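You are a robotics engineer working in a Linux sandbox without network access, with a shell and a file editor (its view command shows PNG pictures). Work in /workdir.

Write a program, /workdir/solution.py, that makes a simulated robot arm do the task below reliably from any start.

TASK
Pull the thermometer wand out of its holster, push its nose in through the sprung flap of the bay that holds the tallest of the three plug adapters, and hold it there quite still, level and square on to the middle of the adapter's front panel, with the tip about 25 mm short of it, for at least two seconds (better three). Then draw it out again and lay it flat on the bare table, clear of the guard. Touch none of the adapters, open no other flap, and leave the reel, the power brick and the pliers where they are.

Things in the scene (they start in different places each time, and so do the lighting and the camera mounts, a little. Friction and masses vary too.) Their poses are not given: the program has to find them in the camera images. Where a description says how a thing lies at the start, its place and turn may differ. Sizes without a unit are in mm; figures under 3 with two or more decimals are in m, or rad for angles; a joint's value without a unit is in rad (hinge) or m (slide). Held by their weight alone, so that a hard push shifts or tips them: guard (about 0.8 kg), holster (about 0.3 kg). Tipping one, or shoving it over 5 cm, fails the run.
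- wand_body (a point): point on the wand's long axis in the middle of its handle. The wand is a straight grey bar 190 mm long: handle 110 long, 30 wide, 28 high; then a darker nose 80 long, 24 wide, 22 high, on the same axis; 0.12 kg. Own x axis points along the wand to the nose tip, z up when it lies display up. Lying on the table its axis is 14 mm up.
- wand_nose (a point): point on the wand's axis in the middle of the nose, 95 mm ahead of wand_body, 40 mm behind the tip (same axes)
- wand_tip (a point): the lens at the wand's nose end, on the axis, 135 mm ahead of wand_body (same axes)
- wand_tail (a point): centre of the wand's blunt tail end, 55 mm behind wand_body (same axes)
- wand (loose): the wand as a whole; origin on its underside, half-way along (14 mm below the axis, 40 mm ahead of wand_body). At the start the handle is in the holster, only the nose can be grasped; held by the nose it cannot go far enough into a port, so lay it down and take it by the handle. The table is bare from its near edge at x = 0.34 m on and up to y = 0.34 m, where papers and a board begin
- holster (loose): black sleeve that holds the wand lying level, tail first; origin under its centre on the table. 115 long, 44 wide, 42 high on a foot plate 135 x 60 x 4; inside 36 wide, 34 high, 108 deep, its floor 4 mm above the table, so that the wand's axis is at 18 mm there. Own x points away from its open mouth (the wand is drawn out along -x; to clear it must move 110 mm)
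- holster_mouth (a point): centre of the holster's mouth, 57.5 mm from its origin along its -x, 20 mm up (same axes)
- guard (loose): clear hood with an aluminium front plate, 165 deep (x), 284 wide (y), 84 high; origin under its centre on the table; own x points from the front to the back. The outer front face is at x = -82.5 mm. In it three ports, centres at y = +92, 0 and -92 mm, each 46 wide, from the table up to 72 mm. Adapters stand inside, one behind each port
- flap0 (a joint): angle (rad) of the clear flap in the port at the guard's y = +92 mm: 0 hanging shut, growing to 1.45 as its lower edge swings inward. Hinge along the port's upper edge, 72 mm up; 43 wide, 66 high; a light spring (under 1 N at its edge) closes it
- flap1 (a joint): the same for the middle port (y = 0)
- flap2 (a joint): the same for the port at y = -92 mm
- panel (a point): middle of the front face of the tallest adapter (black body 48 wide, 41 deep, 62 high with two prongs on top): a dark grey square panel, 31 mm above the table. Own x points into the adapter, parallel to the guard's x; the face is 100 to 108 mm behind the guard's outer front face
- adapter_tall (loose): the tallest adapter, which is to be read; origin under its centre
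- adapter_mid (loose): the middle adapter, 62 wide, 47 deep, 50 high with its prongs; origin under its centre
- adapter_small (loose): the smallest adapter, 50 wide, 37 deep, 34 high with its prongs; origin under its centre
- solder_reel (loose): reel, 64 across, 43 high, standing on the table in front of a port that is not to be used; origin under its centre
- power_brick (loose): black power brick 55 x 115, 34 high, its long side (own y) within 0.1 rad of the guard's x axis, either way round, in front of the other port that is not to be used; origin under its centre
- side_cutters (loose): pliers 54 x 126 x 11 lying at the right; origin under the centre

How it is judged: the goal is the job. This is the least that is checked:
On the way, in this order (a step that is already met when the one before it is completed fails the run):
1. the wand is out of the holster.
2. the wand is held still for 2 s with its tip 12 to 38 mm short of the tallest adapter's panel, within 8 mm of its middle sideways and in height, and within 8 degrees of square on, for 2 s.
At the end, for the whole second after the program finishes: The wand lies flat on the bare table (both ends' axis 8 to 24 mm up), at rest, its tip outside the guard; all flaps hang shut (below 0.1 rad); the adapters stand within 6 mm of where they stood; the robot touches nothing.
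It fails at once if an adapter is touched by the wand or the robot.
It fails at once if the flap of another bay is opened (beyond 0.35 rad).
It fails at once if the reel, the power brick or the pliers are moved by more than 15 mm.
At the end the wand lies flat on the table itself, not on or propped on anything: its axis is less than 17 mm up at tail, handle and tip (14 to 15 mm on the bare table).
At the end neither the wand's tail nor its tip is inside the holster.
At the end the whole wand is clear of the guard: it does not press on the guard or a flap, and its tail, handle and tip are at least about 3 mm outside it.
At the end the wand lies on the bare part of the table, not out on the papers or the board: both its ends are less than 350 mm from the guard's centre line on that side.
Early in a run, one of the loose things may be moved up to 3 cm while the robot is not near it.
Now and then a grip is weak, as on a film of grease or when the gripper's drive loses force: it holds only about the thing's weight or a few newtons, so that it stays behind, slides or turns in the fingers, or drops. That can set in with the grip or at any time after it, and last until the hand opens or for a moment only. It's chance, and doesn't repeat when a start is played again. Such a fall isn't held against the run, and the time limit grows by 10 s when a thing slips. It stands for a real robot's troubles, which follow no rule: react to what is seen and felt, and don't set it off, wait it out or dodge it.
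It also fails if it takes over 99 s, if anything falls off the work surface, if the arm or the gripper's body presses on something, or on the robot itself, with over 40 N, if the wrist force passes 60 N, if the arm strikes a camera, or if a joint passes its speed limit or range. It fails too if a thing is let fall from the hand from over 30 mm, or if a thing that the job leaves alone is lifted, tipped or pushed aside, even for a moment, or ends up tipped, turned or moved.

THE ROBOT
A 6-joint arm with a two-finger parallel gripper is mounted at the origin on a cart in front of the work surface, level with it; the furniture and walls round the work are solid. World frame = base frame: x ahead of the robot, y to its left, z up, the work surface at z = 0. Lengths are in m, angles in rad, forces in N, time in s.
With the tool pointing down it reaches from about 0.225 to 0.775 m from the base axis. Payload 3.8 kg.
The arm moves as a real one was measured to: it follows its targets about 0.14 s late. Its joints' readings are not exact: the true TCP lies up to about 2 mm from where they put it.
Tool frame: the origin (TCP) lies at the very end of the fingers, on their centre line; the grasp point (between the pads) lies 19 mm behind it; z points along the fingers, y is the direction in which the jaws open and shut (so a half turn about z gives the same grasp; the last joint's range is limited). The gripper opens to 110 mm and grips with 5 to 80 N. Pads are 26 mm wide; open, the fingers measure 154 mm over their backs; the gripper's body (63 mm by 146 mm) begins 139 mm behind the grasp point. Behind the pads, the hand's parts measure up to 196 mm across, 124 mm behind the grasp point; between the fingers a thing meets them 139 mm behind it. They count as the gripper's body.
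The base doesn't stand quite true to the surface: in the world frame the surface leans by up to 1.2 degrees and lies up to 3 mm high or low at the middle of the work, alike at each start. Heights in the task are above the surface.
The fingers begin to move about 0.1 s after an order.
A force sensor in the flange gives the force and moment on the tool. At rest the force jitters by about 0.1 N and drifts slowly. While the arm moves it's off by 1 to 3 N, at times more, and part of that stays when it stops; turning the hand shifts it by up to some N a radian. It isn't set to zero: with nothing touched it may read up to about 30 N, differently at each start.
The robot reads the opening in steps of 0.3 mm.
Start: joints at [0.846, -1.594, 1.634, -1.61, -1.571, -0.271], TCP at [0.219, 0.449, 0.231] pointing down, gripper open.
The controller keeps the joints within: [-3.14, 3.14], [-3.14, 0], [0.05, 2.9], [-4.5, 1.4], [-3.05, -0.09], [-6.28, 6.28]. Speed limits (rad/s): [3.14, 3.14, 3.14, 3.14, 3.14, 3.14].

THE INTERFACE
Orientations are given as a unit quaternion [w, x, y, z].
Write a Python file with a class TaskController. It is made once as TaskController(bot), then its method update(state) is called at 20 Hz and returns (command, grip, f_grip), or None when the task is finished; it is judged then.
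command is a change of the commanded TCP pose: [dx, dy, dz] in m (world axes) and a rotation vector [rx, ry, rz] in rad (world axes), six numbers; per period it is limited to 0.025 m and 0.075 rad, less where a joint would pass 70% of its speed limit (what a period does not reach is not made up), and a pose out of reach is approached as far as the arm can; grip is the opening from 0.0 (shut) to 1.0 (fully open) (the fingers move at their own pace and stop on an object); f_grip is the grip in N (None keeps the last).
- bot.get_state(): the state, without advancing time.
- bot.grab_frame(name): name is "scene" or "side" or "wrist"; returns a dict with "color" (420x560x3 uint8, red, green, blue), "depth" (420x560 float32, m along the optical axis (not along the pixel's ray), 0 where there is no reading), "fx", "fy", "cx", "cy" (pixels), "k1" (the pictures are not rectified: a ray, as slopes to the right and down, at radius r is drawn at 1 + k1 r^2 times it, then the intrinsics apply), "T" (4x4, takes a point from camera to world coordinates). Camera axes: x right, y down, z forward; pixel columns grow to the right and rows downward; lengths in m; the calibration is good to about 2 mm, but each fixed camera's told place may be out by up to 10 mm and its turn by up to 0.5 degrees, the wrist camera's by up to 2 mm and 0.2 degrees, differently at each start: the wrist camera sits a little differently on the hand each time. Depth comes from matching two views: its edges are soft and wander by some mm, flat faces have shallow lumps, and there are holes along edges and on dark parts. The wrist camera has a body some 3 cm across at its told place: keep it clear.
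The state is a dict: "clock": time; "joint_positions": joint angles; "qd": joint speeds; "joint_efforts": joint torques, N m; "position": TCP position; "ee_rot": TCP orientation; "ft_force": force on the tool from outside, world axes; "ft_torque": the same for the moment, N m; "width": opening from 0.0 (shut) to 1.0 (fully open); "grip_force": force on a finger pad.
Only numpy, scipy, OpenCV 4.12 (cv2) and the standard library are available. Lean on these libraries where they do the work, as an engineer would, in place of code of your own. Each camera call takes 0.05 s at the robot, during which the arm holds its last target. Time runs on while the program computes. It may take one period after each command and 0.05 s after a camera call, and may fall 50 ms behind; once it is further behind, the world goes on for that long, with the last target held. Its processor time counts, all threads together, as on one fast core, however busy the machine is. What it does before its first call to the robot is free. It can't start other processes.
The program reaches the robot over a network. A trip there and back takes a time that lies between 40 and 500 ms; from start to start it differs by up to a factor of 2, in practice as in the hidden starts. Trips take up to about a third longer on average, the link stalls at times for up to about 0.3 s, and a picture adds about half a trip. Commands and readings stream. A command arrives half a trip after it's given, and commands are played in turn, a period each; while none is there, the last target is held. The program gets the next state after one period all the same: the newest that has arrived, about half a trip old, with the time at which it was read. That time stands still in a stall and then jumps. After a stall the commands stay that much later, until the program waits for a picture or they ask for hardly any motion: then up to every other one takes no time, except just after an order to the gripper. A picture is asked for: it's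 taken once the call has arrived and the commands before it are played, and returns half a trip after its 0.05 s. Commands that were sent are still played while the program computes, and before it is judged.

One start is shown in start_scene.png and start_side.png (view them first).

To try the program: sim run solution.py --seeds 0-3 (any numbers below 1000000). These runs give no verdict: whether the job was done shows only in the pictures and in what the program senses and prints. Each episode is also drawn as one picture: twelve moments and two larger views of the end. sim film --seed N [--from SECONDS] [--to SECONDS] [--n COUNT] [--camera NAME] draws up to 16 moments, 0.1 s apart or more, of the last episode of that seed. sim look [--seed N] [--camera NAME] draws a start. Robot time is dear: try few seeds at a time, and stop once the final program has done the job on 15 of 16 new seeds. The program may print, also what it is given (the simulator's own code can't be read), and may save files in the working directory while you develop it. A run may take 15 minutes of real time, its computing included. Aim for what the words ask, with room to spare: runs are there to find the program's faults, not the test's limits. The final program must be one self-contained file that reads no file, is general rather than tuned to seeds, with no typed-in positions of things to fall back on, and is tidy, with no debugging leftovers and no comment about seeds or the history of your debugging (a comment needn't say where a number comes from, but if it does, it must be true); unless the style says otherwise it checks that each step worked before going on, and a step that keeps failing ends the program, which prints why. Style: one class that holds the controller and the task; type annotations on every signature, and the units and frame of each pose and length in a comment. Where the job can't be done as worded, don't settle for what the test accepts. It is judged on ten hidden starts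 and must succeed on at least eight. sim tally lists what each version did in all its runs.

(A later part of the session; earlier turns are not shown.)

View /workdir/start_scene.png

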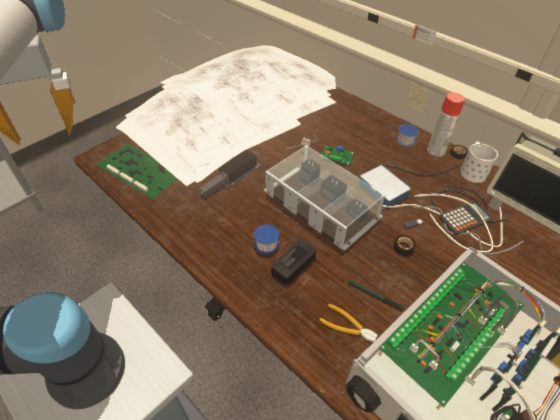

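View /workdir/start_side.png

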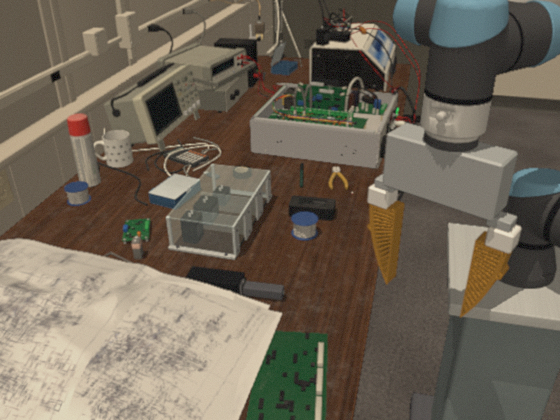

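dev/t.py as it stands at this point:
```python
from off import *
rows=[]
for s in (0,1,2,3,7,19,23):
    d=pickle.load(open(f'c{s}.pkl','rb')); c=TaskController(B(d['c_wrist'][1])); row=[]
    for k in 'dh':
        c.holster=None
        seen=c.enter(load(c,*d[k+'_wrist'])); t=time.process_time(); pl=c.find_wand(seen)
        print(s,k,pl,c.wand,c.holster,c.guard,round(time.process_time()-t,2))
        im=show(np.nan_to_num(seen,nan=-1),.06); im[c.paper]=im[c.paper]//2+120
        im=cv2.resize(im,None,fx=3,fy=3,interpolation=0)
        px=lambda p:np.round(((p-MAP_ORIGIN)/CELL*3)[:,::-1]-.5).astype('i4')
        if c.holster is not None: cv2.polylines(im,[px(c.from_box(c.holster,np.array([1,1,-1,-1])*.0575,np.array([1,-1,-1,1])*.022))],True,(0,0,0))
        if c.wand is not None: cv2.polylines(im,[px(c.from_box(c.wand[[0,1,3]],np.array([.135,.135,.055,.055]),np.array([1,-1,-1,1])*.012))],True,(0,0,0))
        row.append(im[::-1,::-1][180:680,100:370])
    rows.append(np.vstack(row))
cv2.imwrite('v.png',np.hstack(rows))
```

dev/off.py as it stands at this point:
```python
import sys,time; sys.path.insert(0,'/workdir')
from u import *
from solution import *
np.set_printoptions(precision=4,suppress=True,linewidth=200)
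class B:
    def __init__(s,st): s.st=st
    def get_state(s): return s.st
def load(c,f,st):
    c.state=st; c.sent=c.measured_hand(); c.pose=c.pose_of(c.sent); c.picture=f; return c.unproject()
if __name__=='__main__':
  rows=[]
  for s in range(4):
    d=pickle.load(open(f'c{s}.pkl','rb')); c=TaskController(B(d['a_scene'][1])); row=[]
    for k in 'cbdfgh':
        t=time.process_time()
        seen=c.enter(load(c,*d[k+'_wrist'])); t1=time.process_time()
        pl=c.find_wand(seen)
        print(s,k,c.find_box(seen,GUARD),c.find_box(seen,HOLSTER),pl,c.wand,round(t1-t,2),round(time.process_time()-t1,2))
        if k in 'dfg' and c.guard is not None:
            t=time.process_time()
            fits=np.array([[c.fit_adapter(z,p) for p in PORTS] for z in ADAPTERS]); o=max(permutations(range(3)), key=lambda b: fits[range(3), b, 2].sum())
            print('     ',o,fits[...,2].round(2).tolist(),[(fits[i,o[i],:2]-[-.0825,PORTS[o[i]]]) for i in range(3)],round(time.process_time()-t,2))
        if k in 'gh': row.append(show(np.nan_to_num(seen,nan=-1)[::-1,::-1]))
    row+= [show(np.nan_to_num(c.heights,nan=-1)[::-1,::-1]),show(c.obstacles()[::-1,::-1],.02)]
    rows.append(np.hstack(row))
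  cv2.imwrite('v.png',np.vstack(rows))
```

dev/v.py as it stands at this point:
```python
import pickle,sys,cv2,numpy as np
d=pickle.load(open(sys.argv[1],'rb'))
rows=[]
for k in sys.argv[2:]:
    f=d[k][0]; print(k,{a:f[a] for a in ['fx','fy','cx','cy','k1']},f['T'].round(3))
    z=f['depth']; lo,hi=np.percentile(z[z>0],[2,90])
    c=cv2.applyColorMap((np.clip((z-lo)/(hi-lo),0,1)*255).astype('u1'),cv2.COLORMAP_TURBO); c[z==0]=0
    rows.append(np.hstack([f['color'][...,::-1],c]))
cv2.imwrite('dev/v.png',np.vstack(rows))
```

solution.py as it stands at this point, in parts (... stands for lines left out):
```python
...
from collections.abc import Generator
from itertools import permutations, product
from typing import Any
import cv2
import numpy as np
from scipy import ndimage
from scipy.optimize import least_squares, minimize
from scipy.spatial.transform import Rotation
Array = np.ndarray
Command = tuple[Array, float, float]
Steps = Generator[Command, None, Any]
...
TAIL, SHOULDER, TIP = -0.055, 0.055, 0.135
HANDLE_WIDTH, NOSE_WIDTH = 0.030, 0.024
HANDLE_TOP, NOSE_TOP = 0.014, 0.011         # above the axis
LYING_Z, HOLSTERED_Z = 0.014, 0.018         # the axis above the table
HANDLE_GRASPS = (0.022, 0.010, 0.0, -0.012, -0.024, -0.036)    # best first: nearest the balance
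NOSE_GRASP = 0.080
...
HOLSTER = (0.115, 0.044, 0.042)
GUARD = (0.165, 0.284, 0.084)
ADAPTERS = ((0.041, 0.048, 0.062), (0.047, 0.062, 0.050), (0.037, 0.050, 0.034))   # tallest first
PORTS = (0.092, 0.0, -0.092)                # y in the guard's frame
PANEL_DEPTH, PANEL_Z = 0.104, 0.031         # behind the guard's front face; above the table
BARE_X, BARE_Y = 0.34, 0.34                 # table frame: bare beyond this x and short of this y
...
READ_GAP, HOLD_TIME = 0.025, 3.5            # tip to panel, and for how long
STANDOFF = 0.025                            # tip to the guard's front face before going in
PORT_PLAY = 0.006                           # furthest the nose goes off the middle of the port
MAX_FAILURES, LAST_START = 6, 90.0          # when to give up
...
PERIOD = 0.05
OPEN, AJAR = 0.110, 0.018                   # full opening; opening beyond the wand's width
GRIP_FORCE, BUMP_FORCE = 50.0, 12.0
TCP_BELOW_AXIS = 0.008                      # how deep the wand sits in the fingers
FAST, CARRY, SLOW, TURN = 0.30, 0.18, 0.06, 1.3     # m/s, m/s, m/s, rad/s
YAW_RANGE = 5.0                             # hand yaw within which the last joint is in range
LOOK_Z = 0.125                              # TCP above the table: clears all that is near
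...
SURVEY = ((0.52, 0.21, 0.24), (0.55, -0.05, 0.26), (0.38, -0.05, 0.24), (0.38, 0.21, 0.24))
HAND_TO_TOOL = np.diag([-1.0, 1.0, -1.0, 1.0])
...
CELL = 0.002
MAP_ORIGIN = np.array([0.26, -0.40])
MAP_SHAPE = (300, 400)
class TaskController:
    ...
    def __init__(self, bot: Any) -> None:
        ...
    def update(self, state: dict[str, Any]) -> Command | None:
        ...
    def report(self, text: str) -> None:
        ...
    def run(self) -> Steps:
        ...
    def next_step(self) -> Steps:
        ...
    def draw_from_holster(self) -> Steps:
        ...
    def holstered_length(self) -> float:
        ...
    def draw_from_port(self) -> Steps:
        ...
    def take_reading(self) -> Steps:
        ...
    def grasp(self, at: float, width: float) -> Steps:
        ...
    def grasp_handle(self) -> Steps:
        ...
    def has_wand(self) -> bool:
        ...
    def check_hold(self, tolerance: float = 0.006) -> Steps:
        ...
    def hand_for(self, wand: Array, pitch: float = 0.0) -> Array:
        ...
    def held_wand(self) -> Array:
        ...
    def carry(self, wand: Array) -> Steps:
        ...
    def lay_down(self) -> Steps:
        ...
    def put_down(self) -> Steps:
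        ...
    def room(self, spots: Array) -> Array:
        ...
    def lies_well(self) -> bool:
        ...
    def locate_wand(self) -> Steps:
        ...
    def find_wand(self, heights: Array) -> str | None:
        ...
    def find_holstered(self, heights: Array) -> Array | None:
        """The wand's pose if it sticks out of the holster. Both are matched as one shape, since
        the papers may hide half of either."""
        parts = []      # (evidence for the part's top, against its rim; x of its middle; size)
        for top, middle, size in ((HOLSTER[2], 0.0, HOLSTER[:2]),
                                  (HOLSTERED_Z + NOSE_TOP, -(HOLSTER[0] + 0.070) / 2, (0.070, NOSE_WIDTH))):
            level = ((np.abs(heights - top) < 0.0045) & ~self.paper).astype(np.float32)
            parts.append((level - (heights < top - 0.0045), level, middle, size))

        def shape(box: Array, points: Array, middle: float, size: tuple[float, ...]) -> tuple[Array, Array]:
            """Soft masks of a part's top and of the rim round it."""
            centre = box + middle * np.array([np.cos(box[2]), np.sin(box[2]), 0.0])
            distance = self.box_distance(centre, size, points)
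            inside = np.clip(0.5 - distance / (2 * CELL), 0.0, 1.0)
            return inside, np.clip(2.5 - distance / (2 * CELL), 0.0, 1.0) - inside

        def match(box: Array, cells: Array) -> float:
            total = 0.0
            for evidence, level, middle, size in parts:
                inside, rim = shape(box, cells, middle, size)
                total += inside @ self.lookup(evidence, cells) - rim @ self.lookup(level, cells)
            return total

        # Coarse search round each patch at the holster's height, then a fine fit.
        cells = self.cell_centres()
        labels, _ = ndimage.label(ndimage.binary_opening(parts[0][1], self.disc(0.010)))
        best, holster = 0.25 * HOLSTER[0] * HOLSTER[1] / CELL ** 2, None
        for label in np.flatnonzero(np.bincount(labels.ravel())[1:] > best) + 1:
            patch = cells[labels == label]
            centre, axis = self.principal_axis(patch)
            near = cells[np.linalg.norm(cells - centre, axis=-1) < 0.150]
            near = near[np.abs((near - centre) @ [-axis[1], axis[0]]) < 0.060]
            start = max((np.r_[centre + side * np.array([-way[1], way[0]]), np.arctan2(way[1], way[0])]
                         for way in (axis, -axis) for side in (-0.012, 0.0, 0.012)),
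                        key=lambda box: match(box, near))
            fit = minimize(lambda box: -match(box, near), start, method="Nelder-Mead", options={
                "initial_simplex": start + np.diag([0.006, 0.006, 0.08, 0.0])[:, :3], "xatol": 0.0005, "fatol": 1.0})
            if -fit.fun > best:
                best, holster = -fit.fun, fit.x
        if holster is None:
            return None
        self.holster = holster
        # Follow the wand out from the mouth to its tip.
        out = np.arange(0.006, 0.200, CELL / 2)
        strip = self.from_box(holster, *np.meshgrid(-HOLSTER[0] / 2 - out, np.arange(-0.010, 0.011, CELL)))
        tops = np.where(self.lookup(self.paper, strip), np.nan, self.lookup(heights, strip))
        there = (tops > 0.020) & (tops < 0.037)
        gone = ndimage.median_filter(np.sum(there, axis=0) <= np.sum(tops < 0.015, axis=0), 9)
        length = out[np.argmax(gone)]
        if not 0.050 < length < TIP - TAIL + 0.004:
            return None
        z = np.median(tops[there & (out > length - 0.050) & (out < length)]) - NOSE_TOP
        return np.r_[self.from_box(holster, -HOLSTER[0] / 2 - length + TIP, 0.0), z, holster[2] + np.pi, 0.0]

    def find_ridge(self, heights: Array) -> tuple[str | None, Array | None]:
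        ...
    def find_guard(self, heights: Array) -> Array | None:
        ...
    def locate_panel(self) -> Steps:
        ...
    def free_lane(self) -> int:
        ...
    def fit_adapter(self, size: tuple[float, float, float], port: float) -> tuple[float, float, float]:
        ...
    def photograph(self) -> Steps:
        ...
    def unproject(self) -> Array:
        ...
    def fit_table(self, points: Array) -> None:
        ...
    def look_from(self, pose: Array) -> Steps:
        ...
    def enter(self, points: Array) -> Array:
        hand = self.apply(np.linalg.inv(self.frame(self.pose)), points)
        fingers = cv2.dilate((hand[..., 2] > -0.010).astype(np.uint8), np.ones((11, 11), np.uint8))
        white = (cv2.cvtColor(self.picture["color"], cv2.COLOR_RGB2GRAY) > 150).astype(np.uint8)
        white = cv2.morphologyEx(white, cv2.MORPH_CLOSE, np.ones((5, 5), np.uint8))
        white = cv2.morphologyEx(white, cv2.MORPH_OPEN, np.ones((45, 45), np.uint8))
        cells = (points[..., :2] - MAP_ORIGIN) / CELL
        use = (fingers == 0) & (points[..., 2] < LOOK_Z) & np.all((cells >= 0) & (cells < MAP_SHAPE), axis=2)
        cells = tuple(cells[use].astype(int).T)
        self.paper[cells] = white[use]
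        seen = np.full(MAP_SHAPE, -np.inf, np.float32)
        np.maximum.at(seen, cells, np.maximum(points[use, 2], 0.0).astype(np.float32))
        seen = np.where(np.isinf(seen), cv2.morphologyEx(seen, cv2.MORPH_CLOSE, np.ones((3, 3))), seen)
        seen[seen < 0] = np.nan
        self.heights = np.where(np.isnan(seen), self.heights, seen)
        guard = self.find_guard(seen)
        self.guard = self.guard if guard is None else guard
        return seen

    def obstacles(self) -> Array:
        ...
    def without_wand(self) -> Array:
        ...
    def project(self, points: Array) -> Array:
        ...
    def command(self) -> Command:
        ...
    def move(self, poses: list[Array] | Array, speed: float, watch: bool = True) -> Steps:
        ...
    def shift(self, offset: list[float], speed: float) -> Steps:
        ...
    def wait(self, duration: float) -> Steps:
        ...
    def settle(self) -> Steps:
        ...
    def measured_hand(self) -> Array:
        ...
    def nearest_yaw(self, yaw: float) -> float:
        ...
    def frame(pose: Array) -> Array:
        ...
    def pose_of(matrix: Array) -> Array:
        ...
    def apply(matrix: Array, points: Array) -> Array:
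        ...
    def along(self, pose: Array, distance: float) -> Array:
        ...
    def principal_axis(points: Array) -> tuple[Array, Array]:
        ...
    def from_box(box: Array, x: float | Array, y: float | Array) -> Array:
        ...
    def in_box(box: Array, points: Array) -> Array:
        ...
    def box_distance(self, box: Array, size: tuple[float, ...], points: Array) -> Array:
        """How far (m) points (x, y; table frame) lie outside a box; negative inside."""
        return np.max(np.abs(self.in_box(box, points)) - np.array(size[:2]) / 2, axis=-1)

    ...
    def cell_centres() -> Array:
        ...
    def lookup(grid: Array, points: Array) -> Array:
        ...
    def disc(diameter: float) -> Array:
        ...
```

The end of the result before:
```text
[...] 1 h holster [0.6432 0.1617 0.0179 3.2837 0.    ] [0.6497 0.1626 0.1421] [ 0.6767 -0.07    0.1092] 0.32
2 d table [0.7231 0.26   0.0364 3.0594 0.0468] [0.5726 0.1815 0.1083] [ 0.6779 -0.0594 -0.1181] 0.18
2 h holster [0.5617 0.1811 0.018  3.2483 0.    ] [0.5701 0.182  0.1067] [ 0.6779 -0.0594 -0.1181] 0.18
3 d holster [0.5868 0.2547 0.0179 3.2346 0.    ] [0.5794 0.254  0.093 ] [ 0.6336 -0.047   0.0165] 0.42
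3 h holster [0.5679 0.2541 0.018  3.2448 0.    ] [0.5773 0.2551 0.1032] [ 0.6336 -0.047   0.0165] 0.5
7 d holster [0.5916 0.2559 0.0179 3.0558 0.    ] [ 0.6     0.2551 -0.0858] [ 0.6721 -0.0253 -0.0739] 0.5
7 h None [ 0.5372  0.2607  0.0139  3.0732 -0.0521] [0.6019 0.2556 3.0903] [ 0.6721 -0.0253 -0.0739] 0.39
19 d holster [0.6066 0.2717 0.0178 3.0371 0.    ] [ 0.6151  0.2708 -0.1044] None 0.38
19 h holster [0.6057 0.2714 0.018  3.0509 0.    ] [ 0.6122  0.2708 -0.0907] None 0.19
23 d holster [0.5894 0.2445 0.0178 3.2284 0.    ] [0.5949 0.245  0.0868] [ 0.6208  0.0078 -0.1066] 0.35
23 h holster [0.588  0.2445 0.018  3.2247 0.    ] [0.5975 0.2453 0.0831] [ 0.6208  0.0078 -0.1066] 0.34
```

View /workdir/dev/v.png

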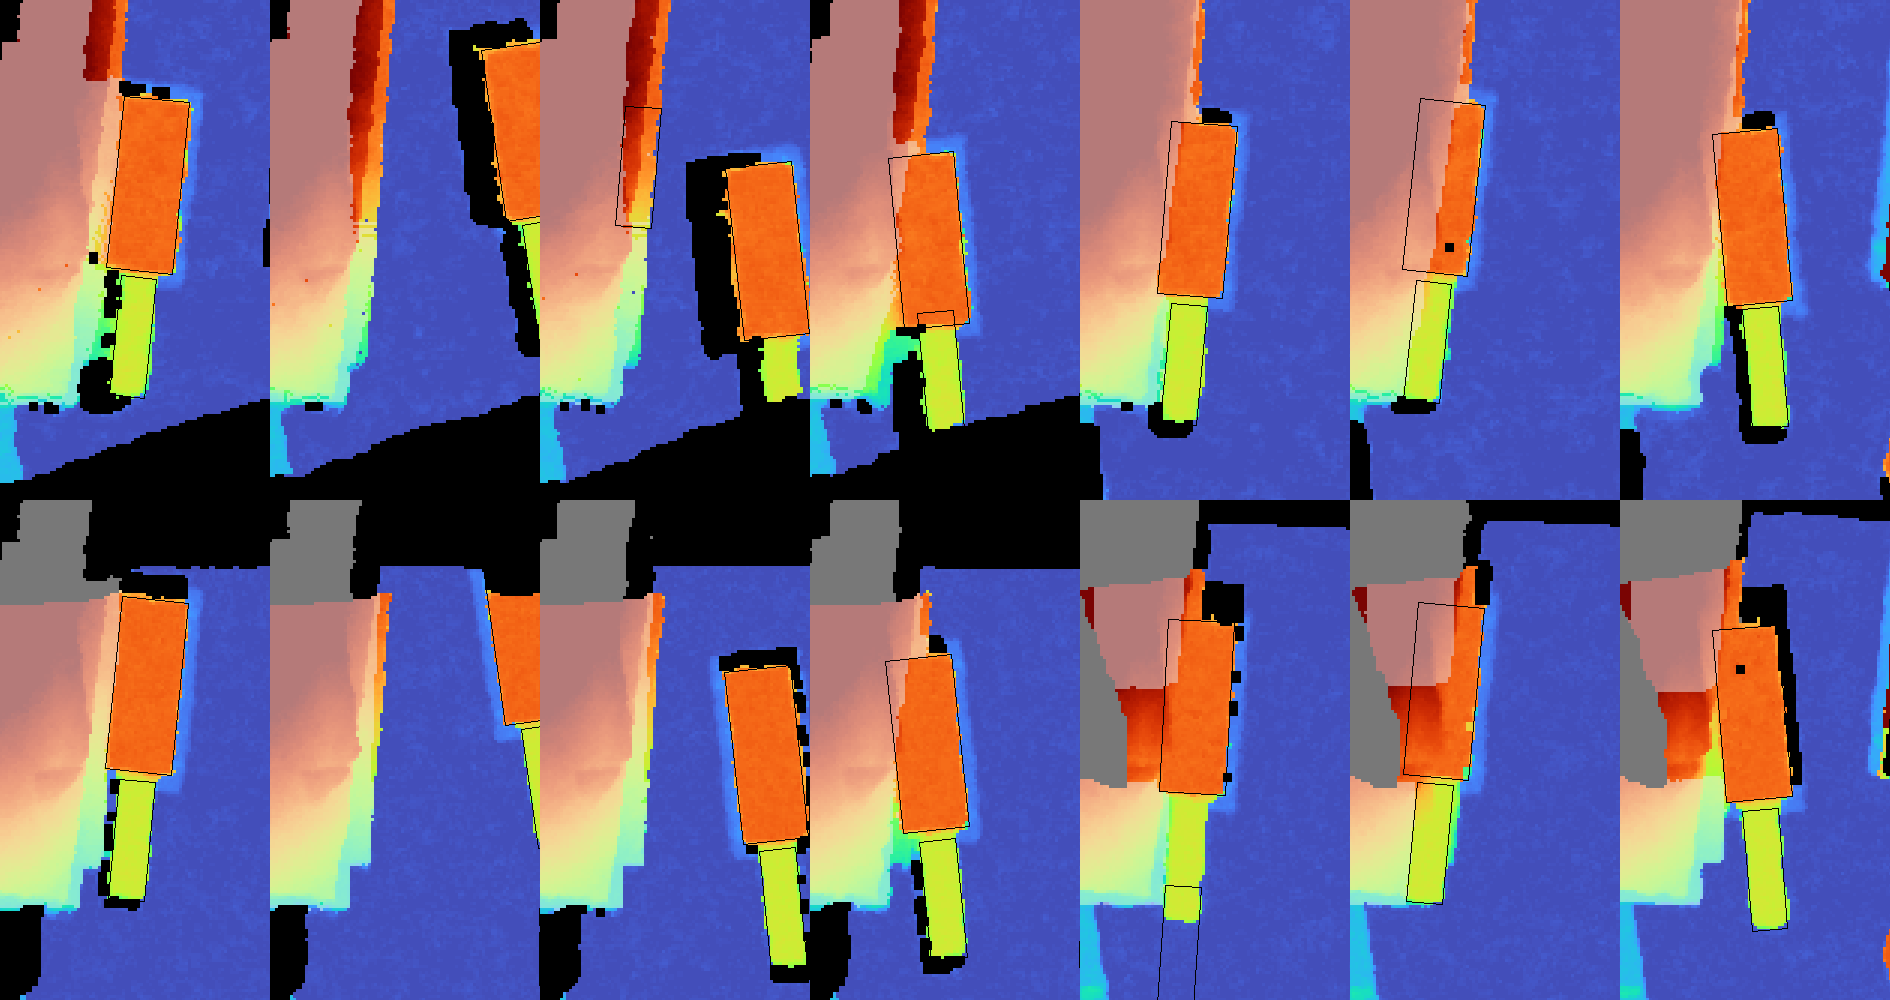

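```bash
cd /workdir; python3 - <<'E'
s=open('solution.py').read()
s=s.replace('''        white = cv2.morphologyEx(white, cv2.MORPH_OPEN, np.ones((45, 45), np.uint8))
''','''        _, labels, stats, _ = cv2.connectedComponentsWithStats(white)
        white = (labels > 0) & (stats[labels, cv2.CC_STAT_AREA] > 5000)     # pixels: more than the wand
''')
a=s.index("        for label in np.flatnonzero(np.bincount"); b=s.index("            if -fit.fun > best")
s=s[:a]+'''        for label, way in product(np.flatnonzero(np.bincount(labels.ravel())[1:] > best) + 1, (1, -1)):
            centre, axis = self.principal_axis(cells[labels == label])
            start = np.r_[centre, np.arctan2(way * axis[1], way * axis[0])]
            near = cells[self.box_distance(start, (0.290, 0.100), cells) < 0]
            simplex = start + np.vstack([np.diag([0.008, 0.008, 0.08]), np.zeros(3)])
            fit = minimize(lambda box: -match(box, near), start, method="Nelder-Mead",
                           options={"initial_simplex": simplex, "xatol": 0.0005, "fatol": 1.0})
'''+s[b:]
s=s.replace('''        def match(box: Array, cells: Array) -> float:
            total = 0.0
            for evidence, level, middle, size in parts:
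                inside, rim = shape(box, cells, middle, size)
                total += inside @ self.lookup(evidence, cells) - rim @ self.lookup(level, cells)
''','''        def match(box: Array, near: Array) -> float:
            total = 0.0
            for evidence, level, middle, size in parts:
                inside, rim = shape(box, cells.reshape(-1, 2)[near], middle, size)
                total += inside @ evidence.flat[near] - rim @ level.flat[near]
''').replace("near = cells[self.box_distance(start, (0.290, 0.100), cells) < 0]","near = np.flatnonzero(self.box_distance(start, (0.290, 0.100), cells) < 0)")
s=s.replace("        # Coarse search round each patch at the holster's height, then a fine fit.\n","        # Fit the shape, both ways round, to each large patch at the holster's height.\n")
s=s.replace("return np.max(np.abs(self.in_box(box, points)) - np.array(size[:2]) / 2, axis=-1)","offsets = np.abs(self.in_box(box, points))\n        return np.maximum(offsets[..., 0] - size[0] / 2, offsets[..., 1] - size[1] / 2)")
open('solution.py','w').write(s)
E
cd dev; python3 t.py
cat > mk.py <<'E'
# builds dev/dbg.py: the solution plus logging of pictures and state
s=open('/workdir/solution.py').read()
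s+='''
import pickle
_Base=TaskController
class TaskController(_Base):
    def __init__(s,bot):
        s.log=[];s.pics=[];super().__init__(bot); s.id='%d'%(abs(s.state['ft_force'][0])*1000); print('id',s.id)
    def unproject(s):
        s.pics.append((s.picture,s.state,s.pose.copy(),s.held)); return super().unproject()
    def update(s,st):
        s.log.append(np.r_[st['clock'],s.pose,st['ft_force'],st['ft_torque'],st['width']*110,st['grip_force']])
        r=super().update(st)
        if r is None: pickle.dump((np.array(s.log),s.pics),open('dev/log_%s.pkl'%s.id,'wb'))
        return r
'''
open('/workdir/dev/dbg.py','w').write(s)
E
python3 mk.py; cd ..; sim run dev/dbg.py --seeds 2
```

```text
0 d holster [0.6099 0.2351 0.0178 3.0411 0.    ] [ 0.6163  0.2344 -0.1005] [ 0.6349 -0.0289 -0.1332] 0.17
0 h holster [0.6076 0.2362 0.018  3.0445 0.    ] [ 0.616   0.2353 -0.0971] [ 0.6349 -0.0289 -0.1332] 0.07
1 d holster [0.646  0.1612 0.0177 3.2879 0.    ] [0.6524 0.1622 0.1463] [ 0.6767 -0.07    0.1092] 0.16
1 h holster [0.6433 0.1617 0.0179 3.2834 0.    ] [0.6497 0.1626 0.1418] [ 0.6767 -0.07    0.1092] 0.08
2 d table [0.7231 0.26   0.0364 3.0594 0.0468] [0.5726 0.1815 0.1085] [ 0.6779 -0.0594 -0.1181] 0.08
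2 h holster [0.5617 0.1811 0.018  3.2487 0.    ] [0.5702 0.182  0.1072] [ 0.6779 -0.0594 -0.1181] 0.07
3 d holster [0.5868 0.2547 0.0179 3.2355 0.    ] [0.5794 0.254  0.0939] [ 0.6336 -0.047   0.0165] 0.19
3 h holster [0.5679 0.2541 0.018  3.2439 0.    ] [0.5774 0.255  0.1023] [ 0.6336 -0.047   0.0165] 0.16
7 d holster [0.5916 0.2557 0.0179 3.0606 0.    ] [ 0.6    0.255 -0.081] [ 0.6721 -0.0253 -0.0739] 0.21
7 h holster [0.5938 0.255  0.018  3.0583 0.    ] [ 0.6013  0.2544 -0.0833] [ 0.6721 -0.0253 -0.0739] 0.24
19 d holster [0.6064 0.2717 0.0179 3.0372 0.    ] [ 0.6148  0.2708 -0.1044] None 0.21
19 h holster [0.6065 0.2706 0.018  3.0524 0.    ] [ 0.613   0.27   -0.0892] None 0.08
23 d holster [0.5895 0.2444 0.0179 3.2287 0.    ] [0.595  0.2449 0.0871] [ 0.6208  0.0078 -0.1066] 0.19
23 h holster [0.5888 0.2447 0.018  3.2263 0.    ] [0.5973 0.2454 0.0847] [ 0.6208  0.0078 -0.1066] 0.15
seed 2: ran (53.73 s, 1.3 s of it while the program computed)
  peaks (forces smoothed over 0.04 s; joint_speed as a share of its limit): {'wrist_N': 7.79, 'joint_speed': 0.55}
  printed:
    id 294
      5.5 s  DBG wand holster [0.5673944  0.1819861  0.01801203 3.24679106 0.        ] holster [0.57485294 0.18277363 0.1051984 ]
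     10.7 s  DBG hold [56.  -0.4  8.1] was [55.  0.  8.] slope 0.001 F 50.0 w 21.7
     10.7 s  the wand is out of the holster
     14.8 s  DBG wand holster [0.44309761 0.17011948 0.01395214 3.22615588 0.        ] holster [0.55619204 0.17970597 0.08456323]
     19.2 s  DBG hold [56.  -0.6  8.3] was [55.  0.  8.] slope 0.003 F 50.0 w 21.7
     19.2 s  the wand is out of the holster
     23.3 s  DBG wand table [ 0.42590136  0.16881963  0.01444194 -3.064493    0.00394789] holster [ 0.50104126 -0.12702068  2.8752412 ]
     29.6 s  DBG guard [ 0.67863934 -0.05764329 -0.11201868] bay 1 order (1, 2, 0) fit [2.19858778e-02 4.61848613e-04 8.37031305e-01] scores [[0.46, 0.84, 0.54], [0.32, 0.55, 0.84], [0.79, 0.58, 0.44]]
     29.6 s  the tallest adapter is in bay 1, 0 mm off its middle and 104 mm behind the front
     32.8 s  DBG wand table [ 0.4247887   0.16923251  0.01445    -3.06128965  0.00377559] holster [ 0.50113446 -0.12566883  2.92301828]
     39.7 s  DBG hold [112.   -0.7   8.1] was [113.   0.   8.] slope 0.006 F 50.0 w 27.5
     42.4 s  holding the wand at the panel
     48.0 s  DBG hold [112.   -0.5   8. ] was [112.   -0.7   8.1] slope 0.004 F 50.0 w 27.5
     48.0 s  the reading is taken
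     52.1 s  DBG wand table [ 0.43880775 -0.03027382  0.01437817 -0.10576081  0.00235007] holster [ 0.57228853  0.18209429 -3.01946644]
     52.1 s  done: the reading is taken and the wand lies on the bare table
seed 2 drawn, picture: /workdir/pics/film_10_2.png
1 run
```

View /workdir/pics/film_10_2.png

```bash
cd /workdir/dev; cat > p.py <<'E'
from off import *
log,pics=pickle.load(open(f'log_{sys.argv[1]}.pkl','rb'))
ims=[]
for f,st,pose,held in pics:
    im=f['color'][:350,:,::-1].copy(); cv2.putText(im,'%.1f'%st['clock'],(5,20),0,.6,(0,255,255),2); ims.append(im)
while len(ims)%3: ims.append(ims[0]*0)
cv2.imwrite('v.png',np.vstack([np.hstack(ims[i:i+3]) for i in range(0,len(ims),3)]))
if len(sys.argv)>2:
    np.set_printoptions(precision=3)
    for r in log[::int(sys.argv[2])]: print(' '.join('%7.3f'%v for v in np.r_[r[:6],r[6:12]-log[0,6:12],r[12:]]))
E
python3 p.py 294 10
```

View /workdir/dev/v.png

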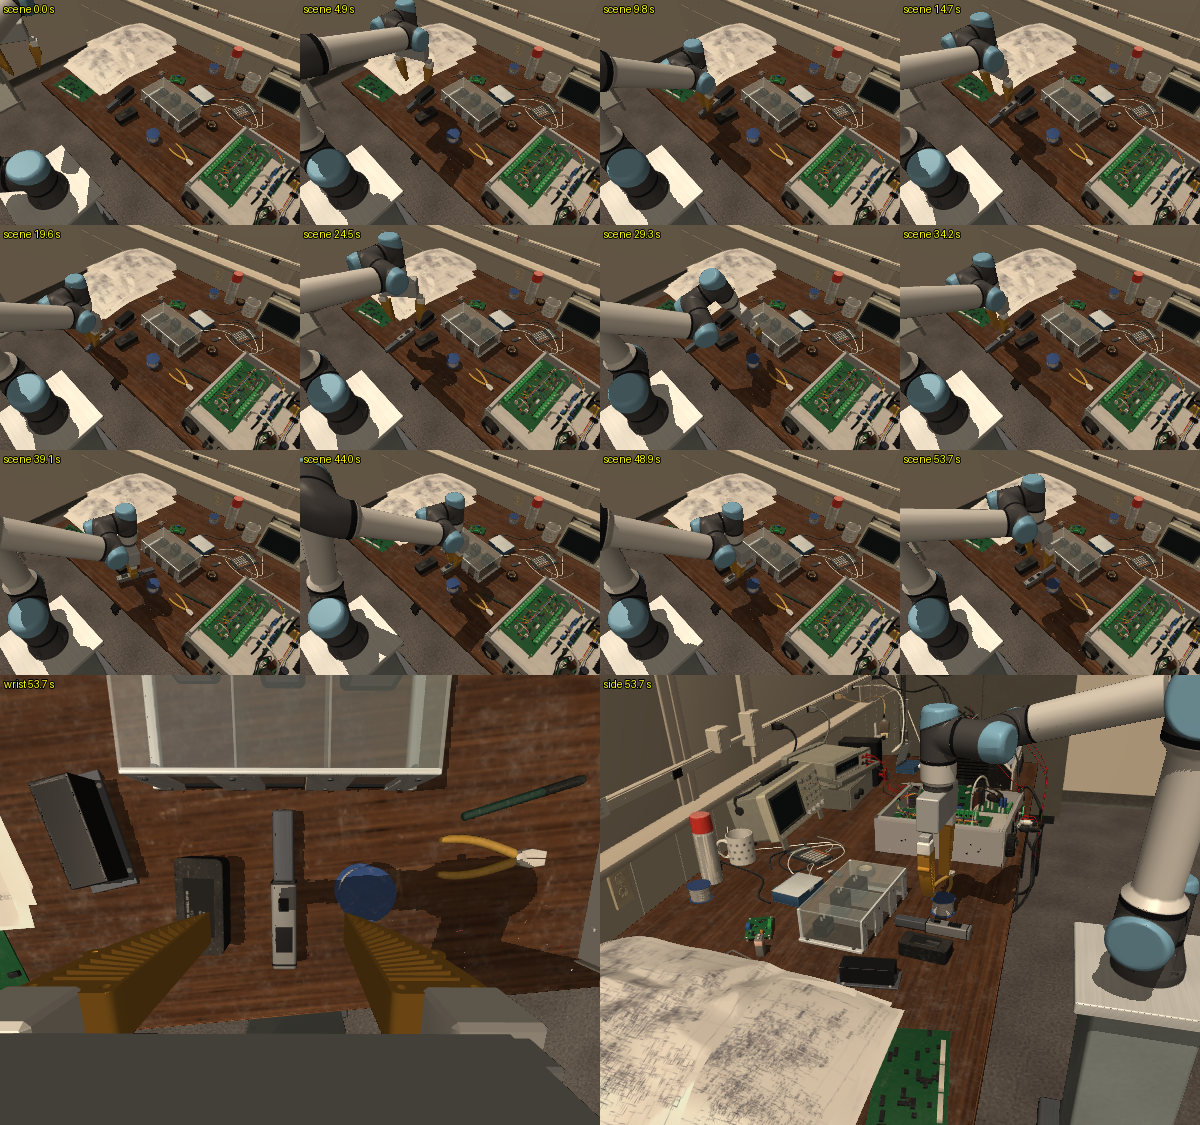

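```text
  0.000   0.219   0.449   0.231   1.117  -0.000   0.000   0.000   0.000   0.000   0.000   0.000 109.984   0.000
  0.467   0.290   0.393   0.233   0.856  -0.000  -0.315   0.678  -0.848   0.093   0.134   0.009 109.984   0.000
  0.967   0.407   0.300   0.237   0.420  -0.000  -1.467  -0.833   1.643  -0.047   0.053   0.014 109.984   0.000
  1.467   0.509   0.219   0.240   0.041  -0.000  -0.835  -1.476  -1.210  -0.149   0.002  -0.002 109.984   0.000
  1.967   0.520   0.210   0.240  -0.000  -0.000  -1.960  -1.008  -0.114  -0.084   0.116  -0.003 109.984   0.000
  2.858   0.522   0.203   0.224  -0.390  -0.000  -2.877  -1.032  -0.125  -0.021   0.165  -0.006 109.984   0.000
  3.358   0.523   0.197   0.200  -1.040  -0.000  -3.527  -0.753   0.715   0.012   0.234  -0.023 109.984   0.000
  3.858   0.525   0.191   0.175  -1.690  -0.000  -4.163   0.224   1.355   0.101   0.253  -0.063 109.984   0.000
  4.358   0.526   0.184   0.151  -2.340  -0.000  -4.526   1.827   0.184   0.177   0.240  -0.063 109.984   0.000
  4.858   0.528   0.179   0.129  -2.938  -0.000  -2.131   2.823  -0.369   0.222   0.159  -0.086 109.984   0.000
  5.358   0.528   0.178   0.125  -3.035  -0.000  -2.523   3.185   0.463   0.225   0.120  -0.080 109.984   0.000
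  6.075   0.507   0.176   0.096  -3.036  -0.000  -2.169   3.293   1.307   0.240   0.073  -0.073  46.104   0.000
  6.575   0.488   0.174   0.070  -3.036  -0.000  -2.123   2.792  -0.826   0.220   0.188  -0.074  41.938   0.000
  7.075   0.488   0.174   0.055  -3.036  -0.000  -2.061   2.997   0.336   0.235   0.138  -0.066  41.938   0.000
  7.575   0.488   0.174   0.025  -3.036  -0.000  -1.936   2.919   0.633   0.228   0.130  -0.077  41.938   0.000
  8.075   0.488   0.174   0.010  -3.036   0.000  -2.327   3.395   0.719   0.215   0.126  -0.079  41.938   0.000
  8.575   0.488   0.174   0.010  -3.036   0.000  -2.129   3.260   0.370   0.211   0.135  -0.077  21.664  49.983
  9.075   0.479   0.173   0.012  -3.036   0.000  -1.817   3.223  -0.982   0.226   0.108  -0.071  21.664  49.983
  9.575   0.434   0.168   0.012  -3.036   0.000  -1.753   2.455  -1.535   0.226   0.184  -0.082  21.664  49.983
 10.075   0.389   0.163   0.012  -3.036   0.000  -1.729   2.783  -1.562   0.225   0.196  -0.070  21.664  49.983
 10.575   0.364   0.160   0.012  -3.036   0.000  -2.312   2.939  -1.746   0.220   0.289  -0.072  21.664  49.983
 11.292   0.364   0.160   0.012  -3.036   0.000  -1.477   3.053  -1.195   0.230   0.199  -0.060  21.664  49.983
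 11.792   0.364   0.160   0.011  -3.036  -0.000  -1.445   3.060  -1.053   0.220   0.193  -0.073  21.664  49.983
 12.292   0.364   0.160   0.006  -3.036  -0.000  -1.739   2.868  -1.396   0.224   0.190  -0.071  21.664  49.983
 12.792   0.364   0.160   0.006  -3.036  -0.000  -2.038   2.695   0.206   0.227   0.129  -0.062  43.605   0.000
 13.292   0.364   0.160   0.051  -3.036  -0.000  -1.740   3.805  -0.839   0.245   0.120  -0.074  43.883   0.000
 13.792   0.364   0.160   0.121  -3.036  -0.000  -1.966   2.409   0.145   0.245   0.128  -0.062  43.883   0.000
 14.292   0.393   0.164   0.125  -3.036   0.000  -2.853   3.418  -0.685   0.226   0.171  -0.085  97.764   0.000
 14.792   0.407   0.166   0.125  -3.036  -0.000  -2.603   2.837  -0.364   0.247   0.103  -0.082 109.984   0.000
 15.575   0.381   0.164   0.090  -3.049  -0.000  -2.223   3.385   1.122   0.230   0.067  -0.080  43.327   0.000
 16.075   0.363   0.163   0.066  -3.057   0.000  -2.506   3.249   0.009   0.220   0.181  -0.074  41.938   0.000
 16.575   0.363   0.163   0.051  -3.057   0.000  -2.182   2.974   0.740   0.215   0.138  -0.070  41.938   0.000
 17.075   0.363   0.163   0.021  -3.057   0.000  -1.678   3.223   0.489   0.222   0.131  -0.073  41.938   0.000
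 17.575   0.363   0.163   0.006  -3.057   0.000  -1.878   3.145  -0.228   0.233   0.129  -0.071  41.938   0.000
 18.075   0.363   0.163   0.006  -3.057   0.000  -2.153   2.893   0.393   0.200   0.187  -0.070  21.664  49.984
 18.575   0.354   0.163   0.008  -3.057   0.000  -1.701   3.548  -1.617   0.239   0.106  -0.071  21.664  49.984
 18.967   0.344   0.162   0.008  -3.057   0.000  -2.124   3.752  -1.525   0.220   0.253  -0.075  21.664  49.984
 19.825   0.344   0.162   0.012  -3.057   0.000  -1.903   3.208  -1.401   0.221   0.174  -0.058  21.664  49.984
 20.325   0.344   0.162   0.010  -3.057   0.000  -1.968   3.096  -1.756   0.233   0.179  -0.065  21.664  49.984
 20.825   0.344   0.162   0.006  -3.057   0.000  -2.547   3.032  -1.190   0.235   0.191  -0.086  21.664  49.984
 21.325   0.344   0.162   0.006  -3.057   0.000  -2.144   3.110   0.048   0.235   0.113  -0.086  43.883   0.000
 21.825   0.344   0.162   0.060  -3.057   0.000  -1.630   2.083  -1.365   0.246   0.124  -0.068  43.883   0.000
 22.325   0.344   0.162   0.123  -3.057   0.000  -1.971   2.663   0.741   0.240   0.125  -0.073  43.883   0.000
 22.825   0.379   0.165   0.125  -3.057   0.000  -2.375   3.196  -0.087   0.231   0.146  -0.080 105.818   0.000
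 23.325   0.388   0.166   0.125  -3.057   0.000  -2.654   3.115   0.032   0.228   0.101  -0.092 109.984   0.000
 24.117   0.409   0.139   0.142  -2.667   0.000  -2.284   3.899  -0.621   0.291   0.185  -0.083 109.984   0.000
 24.617   0.443   0.093   0.171  -2.017   0.000  -3.533   2.504  -0.961   0.209   0.211  -0.083 109.984   0.000
 25.117   0.478   0.047   0.200  -1.367   0.000  -4.245   1.385  -0.238   0.120   0.259  -0.066 109.984   0.000
 25.617   0.512   0.001   0.228  -0.717   0.000  -4.399   0.354  -0.320   0.030   0.261  -0.038 109.984   0.000
 26.117   0.544  -0.042   0.255  -0.110   0.000  -3.565  -2.369   0.169  -0.034   0.194  -0.013 109.984   0.000
 26.617   0.550  -0.050   0.260   0.000   0.000  -2.313  -2.113  -0.207  -0.084   0.108   0.010 109.984   0.000
 27.267   0.509  -0.044   0.239  -0.039   0.000  -0.980  -1.224   0.237  -0.059   0.002   0.006 109.984   0.000
 27.767   0.429  -0.031   0.200  -0.114   0.000  -2.785  -1.693  -0.713  -0.004   0.309  -0.016 109.984   0.000
 28.358   0.437  -0.031   0.195  -0.114  -0.033  -1.761  -1.177  -0.053  -0.038   0.157  -0.024 109.984   0.000
 28.917   0.536  -0.043   0.138  -0.114  -0.416  -3.013  -0.721  -0.176   0.015   0.678  -0.001 109.984   0.000
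 29.417   0.558  -0.045   0.125  -0.114  -0.500  -2.854  -1.608  -0.252   0.111   1.343   0.009 109.984   0.000
 30.125   0.547  -0.031   0.126  -0.314  -0.466  -2.405  -2.652  -0.282   0.072   1.338  -0.046 109.984   0.000
 30.625   0.511   0.015   0.125  -0.948  -0.359  -4.076  -0.961   0.297   0.642   0.976  -0.018 109.984   0.000
 31.125   0.475   0.061   0.125  -1.588  -0.250  -4.474  -0.157  -1.030   0.801   0.440  -0.041 109.984   0.000
 31.625   0.438   0.106   0.125  -2.229  -0.142  -3.305   0.855   0.101   0.593   0.045  -0.066 109.984   0.000
 32.125   0.402   0.152   0.125  -2.863  -0.034  -3.303   2.127  -0.363   0.304   0.001  -0.083 109.984   0.000
 32.625   0.391   0.166   0.125  -3.064   0.000  -2.847   2.386  -0.275   0.286   0.178  -0.073 109.984   0.000
 33.642   0.395   0.167   0.104  -3.063   0.001  -2.540   3.356   0.834   0.223   0.164  -0.074  71.379   0.000
 34.142   0.403   0.167   0.066  -3.061   0.004  -2.170   2.952   0.201   0.229   0.120  -0.078  48.049   0.000
 34.642   0.403   0.167   0.054  -3.061   0.004  -2.419   3.125  -0.102   0.233   0.141  -0.072  48.049   0.000
 35.142   0.403   0.167   0.024  -3.061   0.004  -2.418   3.101  -0.200   0.233   0.132  -0.074  48.049   0.000
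 35.642   0.403   0.167   0.006  -3.061   0.004  -1.681   3.276   0.188   0.233   0.142  -0.073  48.049   0.000
 36.142   0.403   0.167   0.006  -3.061   0.004  -1.838   3.291   0.340   0.224   0.131  -0.066  31.107   0.000
 36.642   0.403   0.167   0.022  -3.061   0.004  -2.208   2.732  -1.890   0.236   0.120  -0.083  27.496  49.999
 37.142   0.398   0.139   0.023  -2.736   0.003  -1.414   3.876  -1.653   0.300   0.125  -0.074  27.496  49.997
 37.642   0.388   0.083   0.023  -2.086   0.001  -3.603   2.837  -0.897   0.197   0.215  -0.073  27.496  49.996
 38.142   0.389   0.033   0.023  -1.436   0.000  -4.431   1.649  -1.660   0.103   0.308  -0.062  27.496  49.995
 38.642   0.423   0.001   0.023  -0.786   0.000  -4.017   0.596  -1.915   0.034   0.263  -0.045  27.496  49.996
 39.142   0.455  -0.028   0.023  -0.198   0.000  -2.905  -0.772  -1.508  -0.056   0.177  -0.004  27.496  49.996
 39.642   0.460  -0.033   0.023  -0.112   0.000  -2.489  -1.502  -1.535  -0.062   0.143  -0.005  27.496  49.998
 40.300   0.467  -0.033   0.024  -0.112   0.006  -2.521  -1.369  -1.696  -0.012   0.177  -0.005  27.496  49.998
 40.800   0.496  -0.036   0.024  -0.112   0.006  -2.485  -0.701  -1.258  -0.036   0.152  -0.003  27.496  49.998
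 41.300   0.526  -0.039   0.024  -0.112   0.006  -3.190  -1.381  -1.728  -0.021   0.367  -0.016  27.496  49.998
 41.800   0.556  -0.043   0.024  -0.112   0.006  -3.335  -1.415  -2.535  -0.016   0.308  -0.009  27.496  49.998
 42.300   0.564  -0.044   0.024  -0.112   0.006  -2.717  -1.565  -1.105  -0.025   0.192  -0.006  27.496  49.998
 42.800   0.564  -0.044   0.024  -0.112   0.006  -2.671  -1.290  -1.234  -0.011   0.234  -0.001  27.496  49.998
 43.300   0.564  -0.044   0.024  -0.112   0.006  -2.576  -1.455  -1.029  -0.013   0.227  -0.000  27.496  49.998
 43.800   0.564  -0.044   0.024  -0.112   0.006  -2.754  -1.502  -1.420  -0.023   0.224  -0.003  27.496  49.998
 44.300   0.564  -0.044   0.024  -0.112   0.006  -2.726  -1.538  -1.153  -0.014   0.216  -0.006  27.496  49.998
 44.800   0.564  -0.044   0.024  -0.112   0.006  -2.720  -1.484  -1.223  -0.025   0.229   0.001  27.496  49.998
 45.300   0.564  -0.044   0.024  -0.112   0.006  -2.694  -1.584  -1.213  -0.013   0.237  -0.004  27.496  49.998
 45.800   0.564  -0.044   0.024  -0.112   0.006  -2.829  -1.707  -1.423  -0.014   0.226  -0.002  27.496  49.998
 46.300   0.544  -0.041   0.024  -0.112   0.006  -1.391  -1.930  -2.539  -0.039   0.153  -0.021  27.496  49.998
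 46.800   0.514  -0.038   0.024  -0.112   0.006  -2.369  -1.914  -1.685  -0.014   0.280  -0.017  27.496  49.998
 47.300   0.484  -0.035   0.024  -0.112   0.006  -2.083  -1.307  -1.405  -0.019   0.247  -0.020  27.496  49.998
 47.800   0.461  -0.032   0.024  -0.112   0.006  -2.331  -1.307  -1.302  -0.030   0.195  -0.015  27.496  49.998
 48.550   0.461  -0.032   0.024  -0.112   0.006  -1.295  -1.381  -1.134  -0.039   0.165  -0.030  27.496  49.998
 49.050   0.461  -0.032   0.023  -0.112   0.000  -1.528  -1.346  -1.481  -0.036   0.162  -0.023  27.496  49.998
 49.550   0.461  -0.032   0.008  -0.112  -0.000  -2.024  -1.367  -1.143  -0.025   0.172  -0.006  27.496  49.998
 50.050   0.461  -0.032   0.006  -0.112   0.000  -5.046  -0.409   7.664   0.291   1.216  -0.007  27.496  50.002
 50.550   0.461  -0.032   0.016  -0.112   0.000  -2.499  -1.116  -0.198  -0.032   0.156  -0.007  43.883   0.000
 51.050   0.461  -0.032   0.095  -0.112   0.000  -1.435  -1.684  -0.798  -0.039   0.155  -0.022  43.883   0.000
 51.550   0.463  -0.032   0.125  -0.112   0.000  -2.091  -1.603   0.004  -0.045   0.169  -0.018  43.883   0.000
 52.050   0.473  -0.034   0.125  -0.112   0.000  -2.021  -1.124   0.170  -0.038   0.106  -0.009 109.984   0.000
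```

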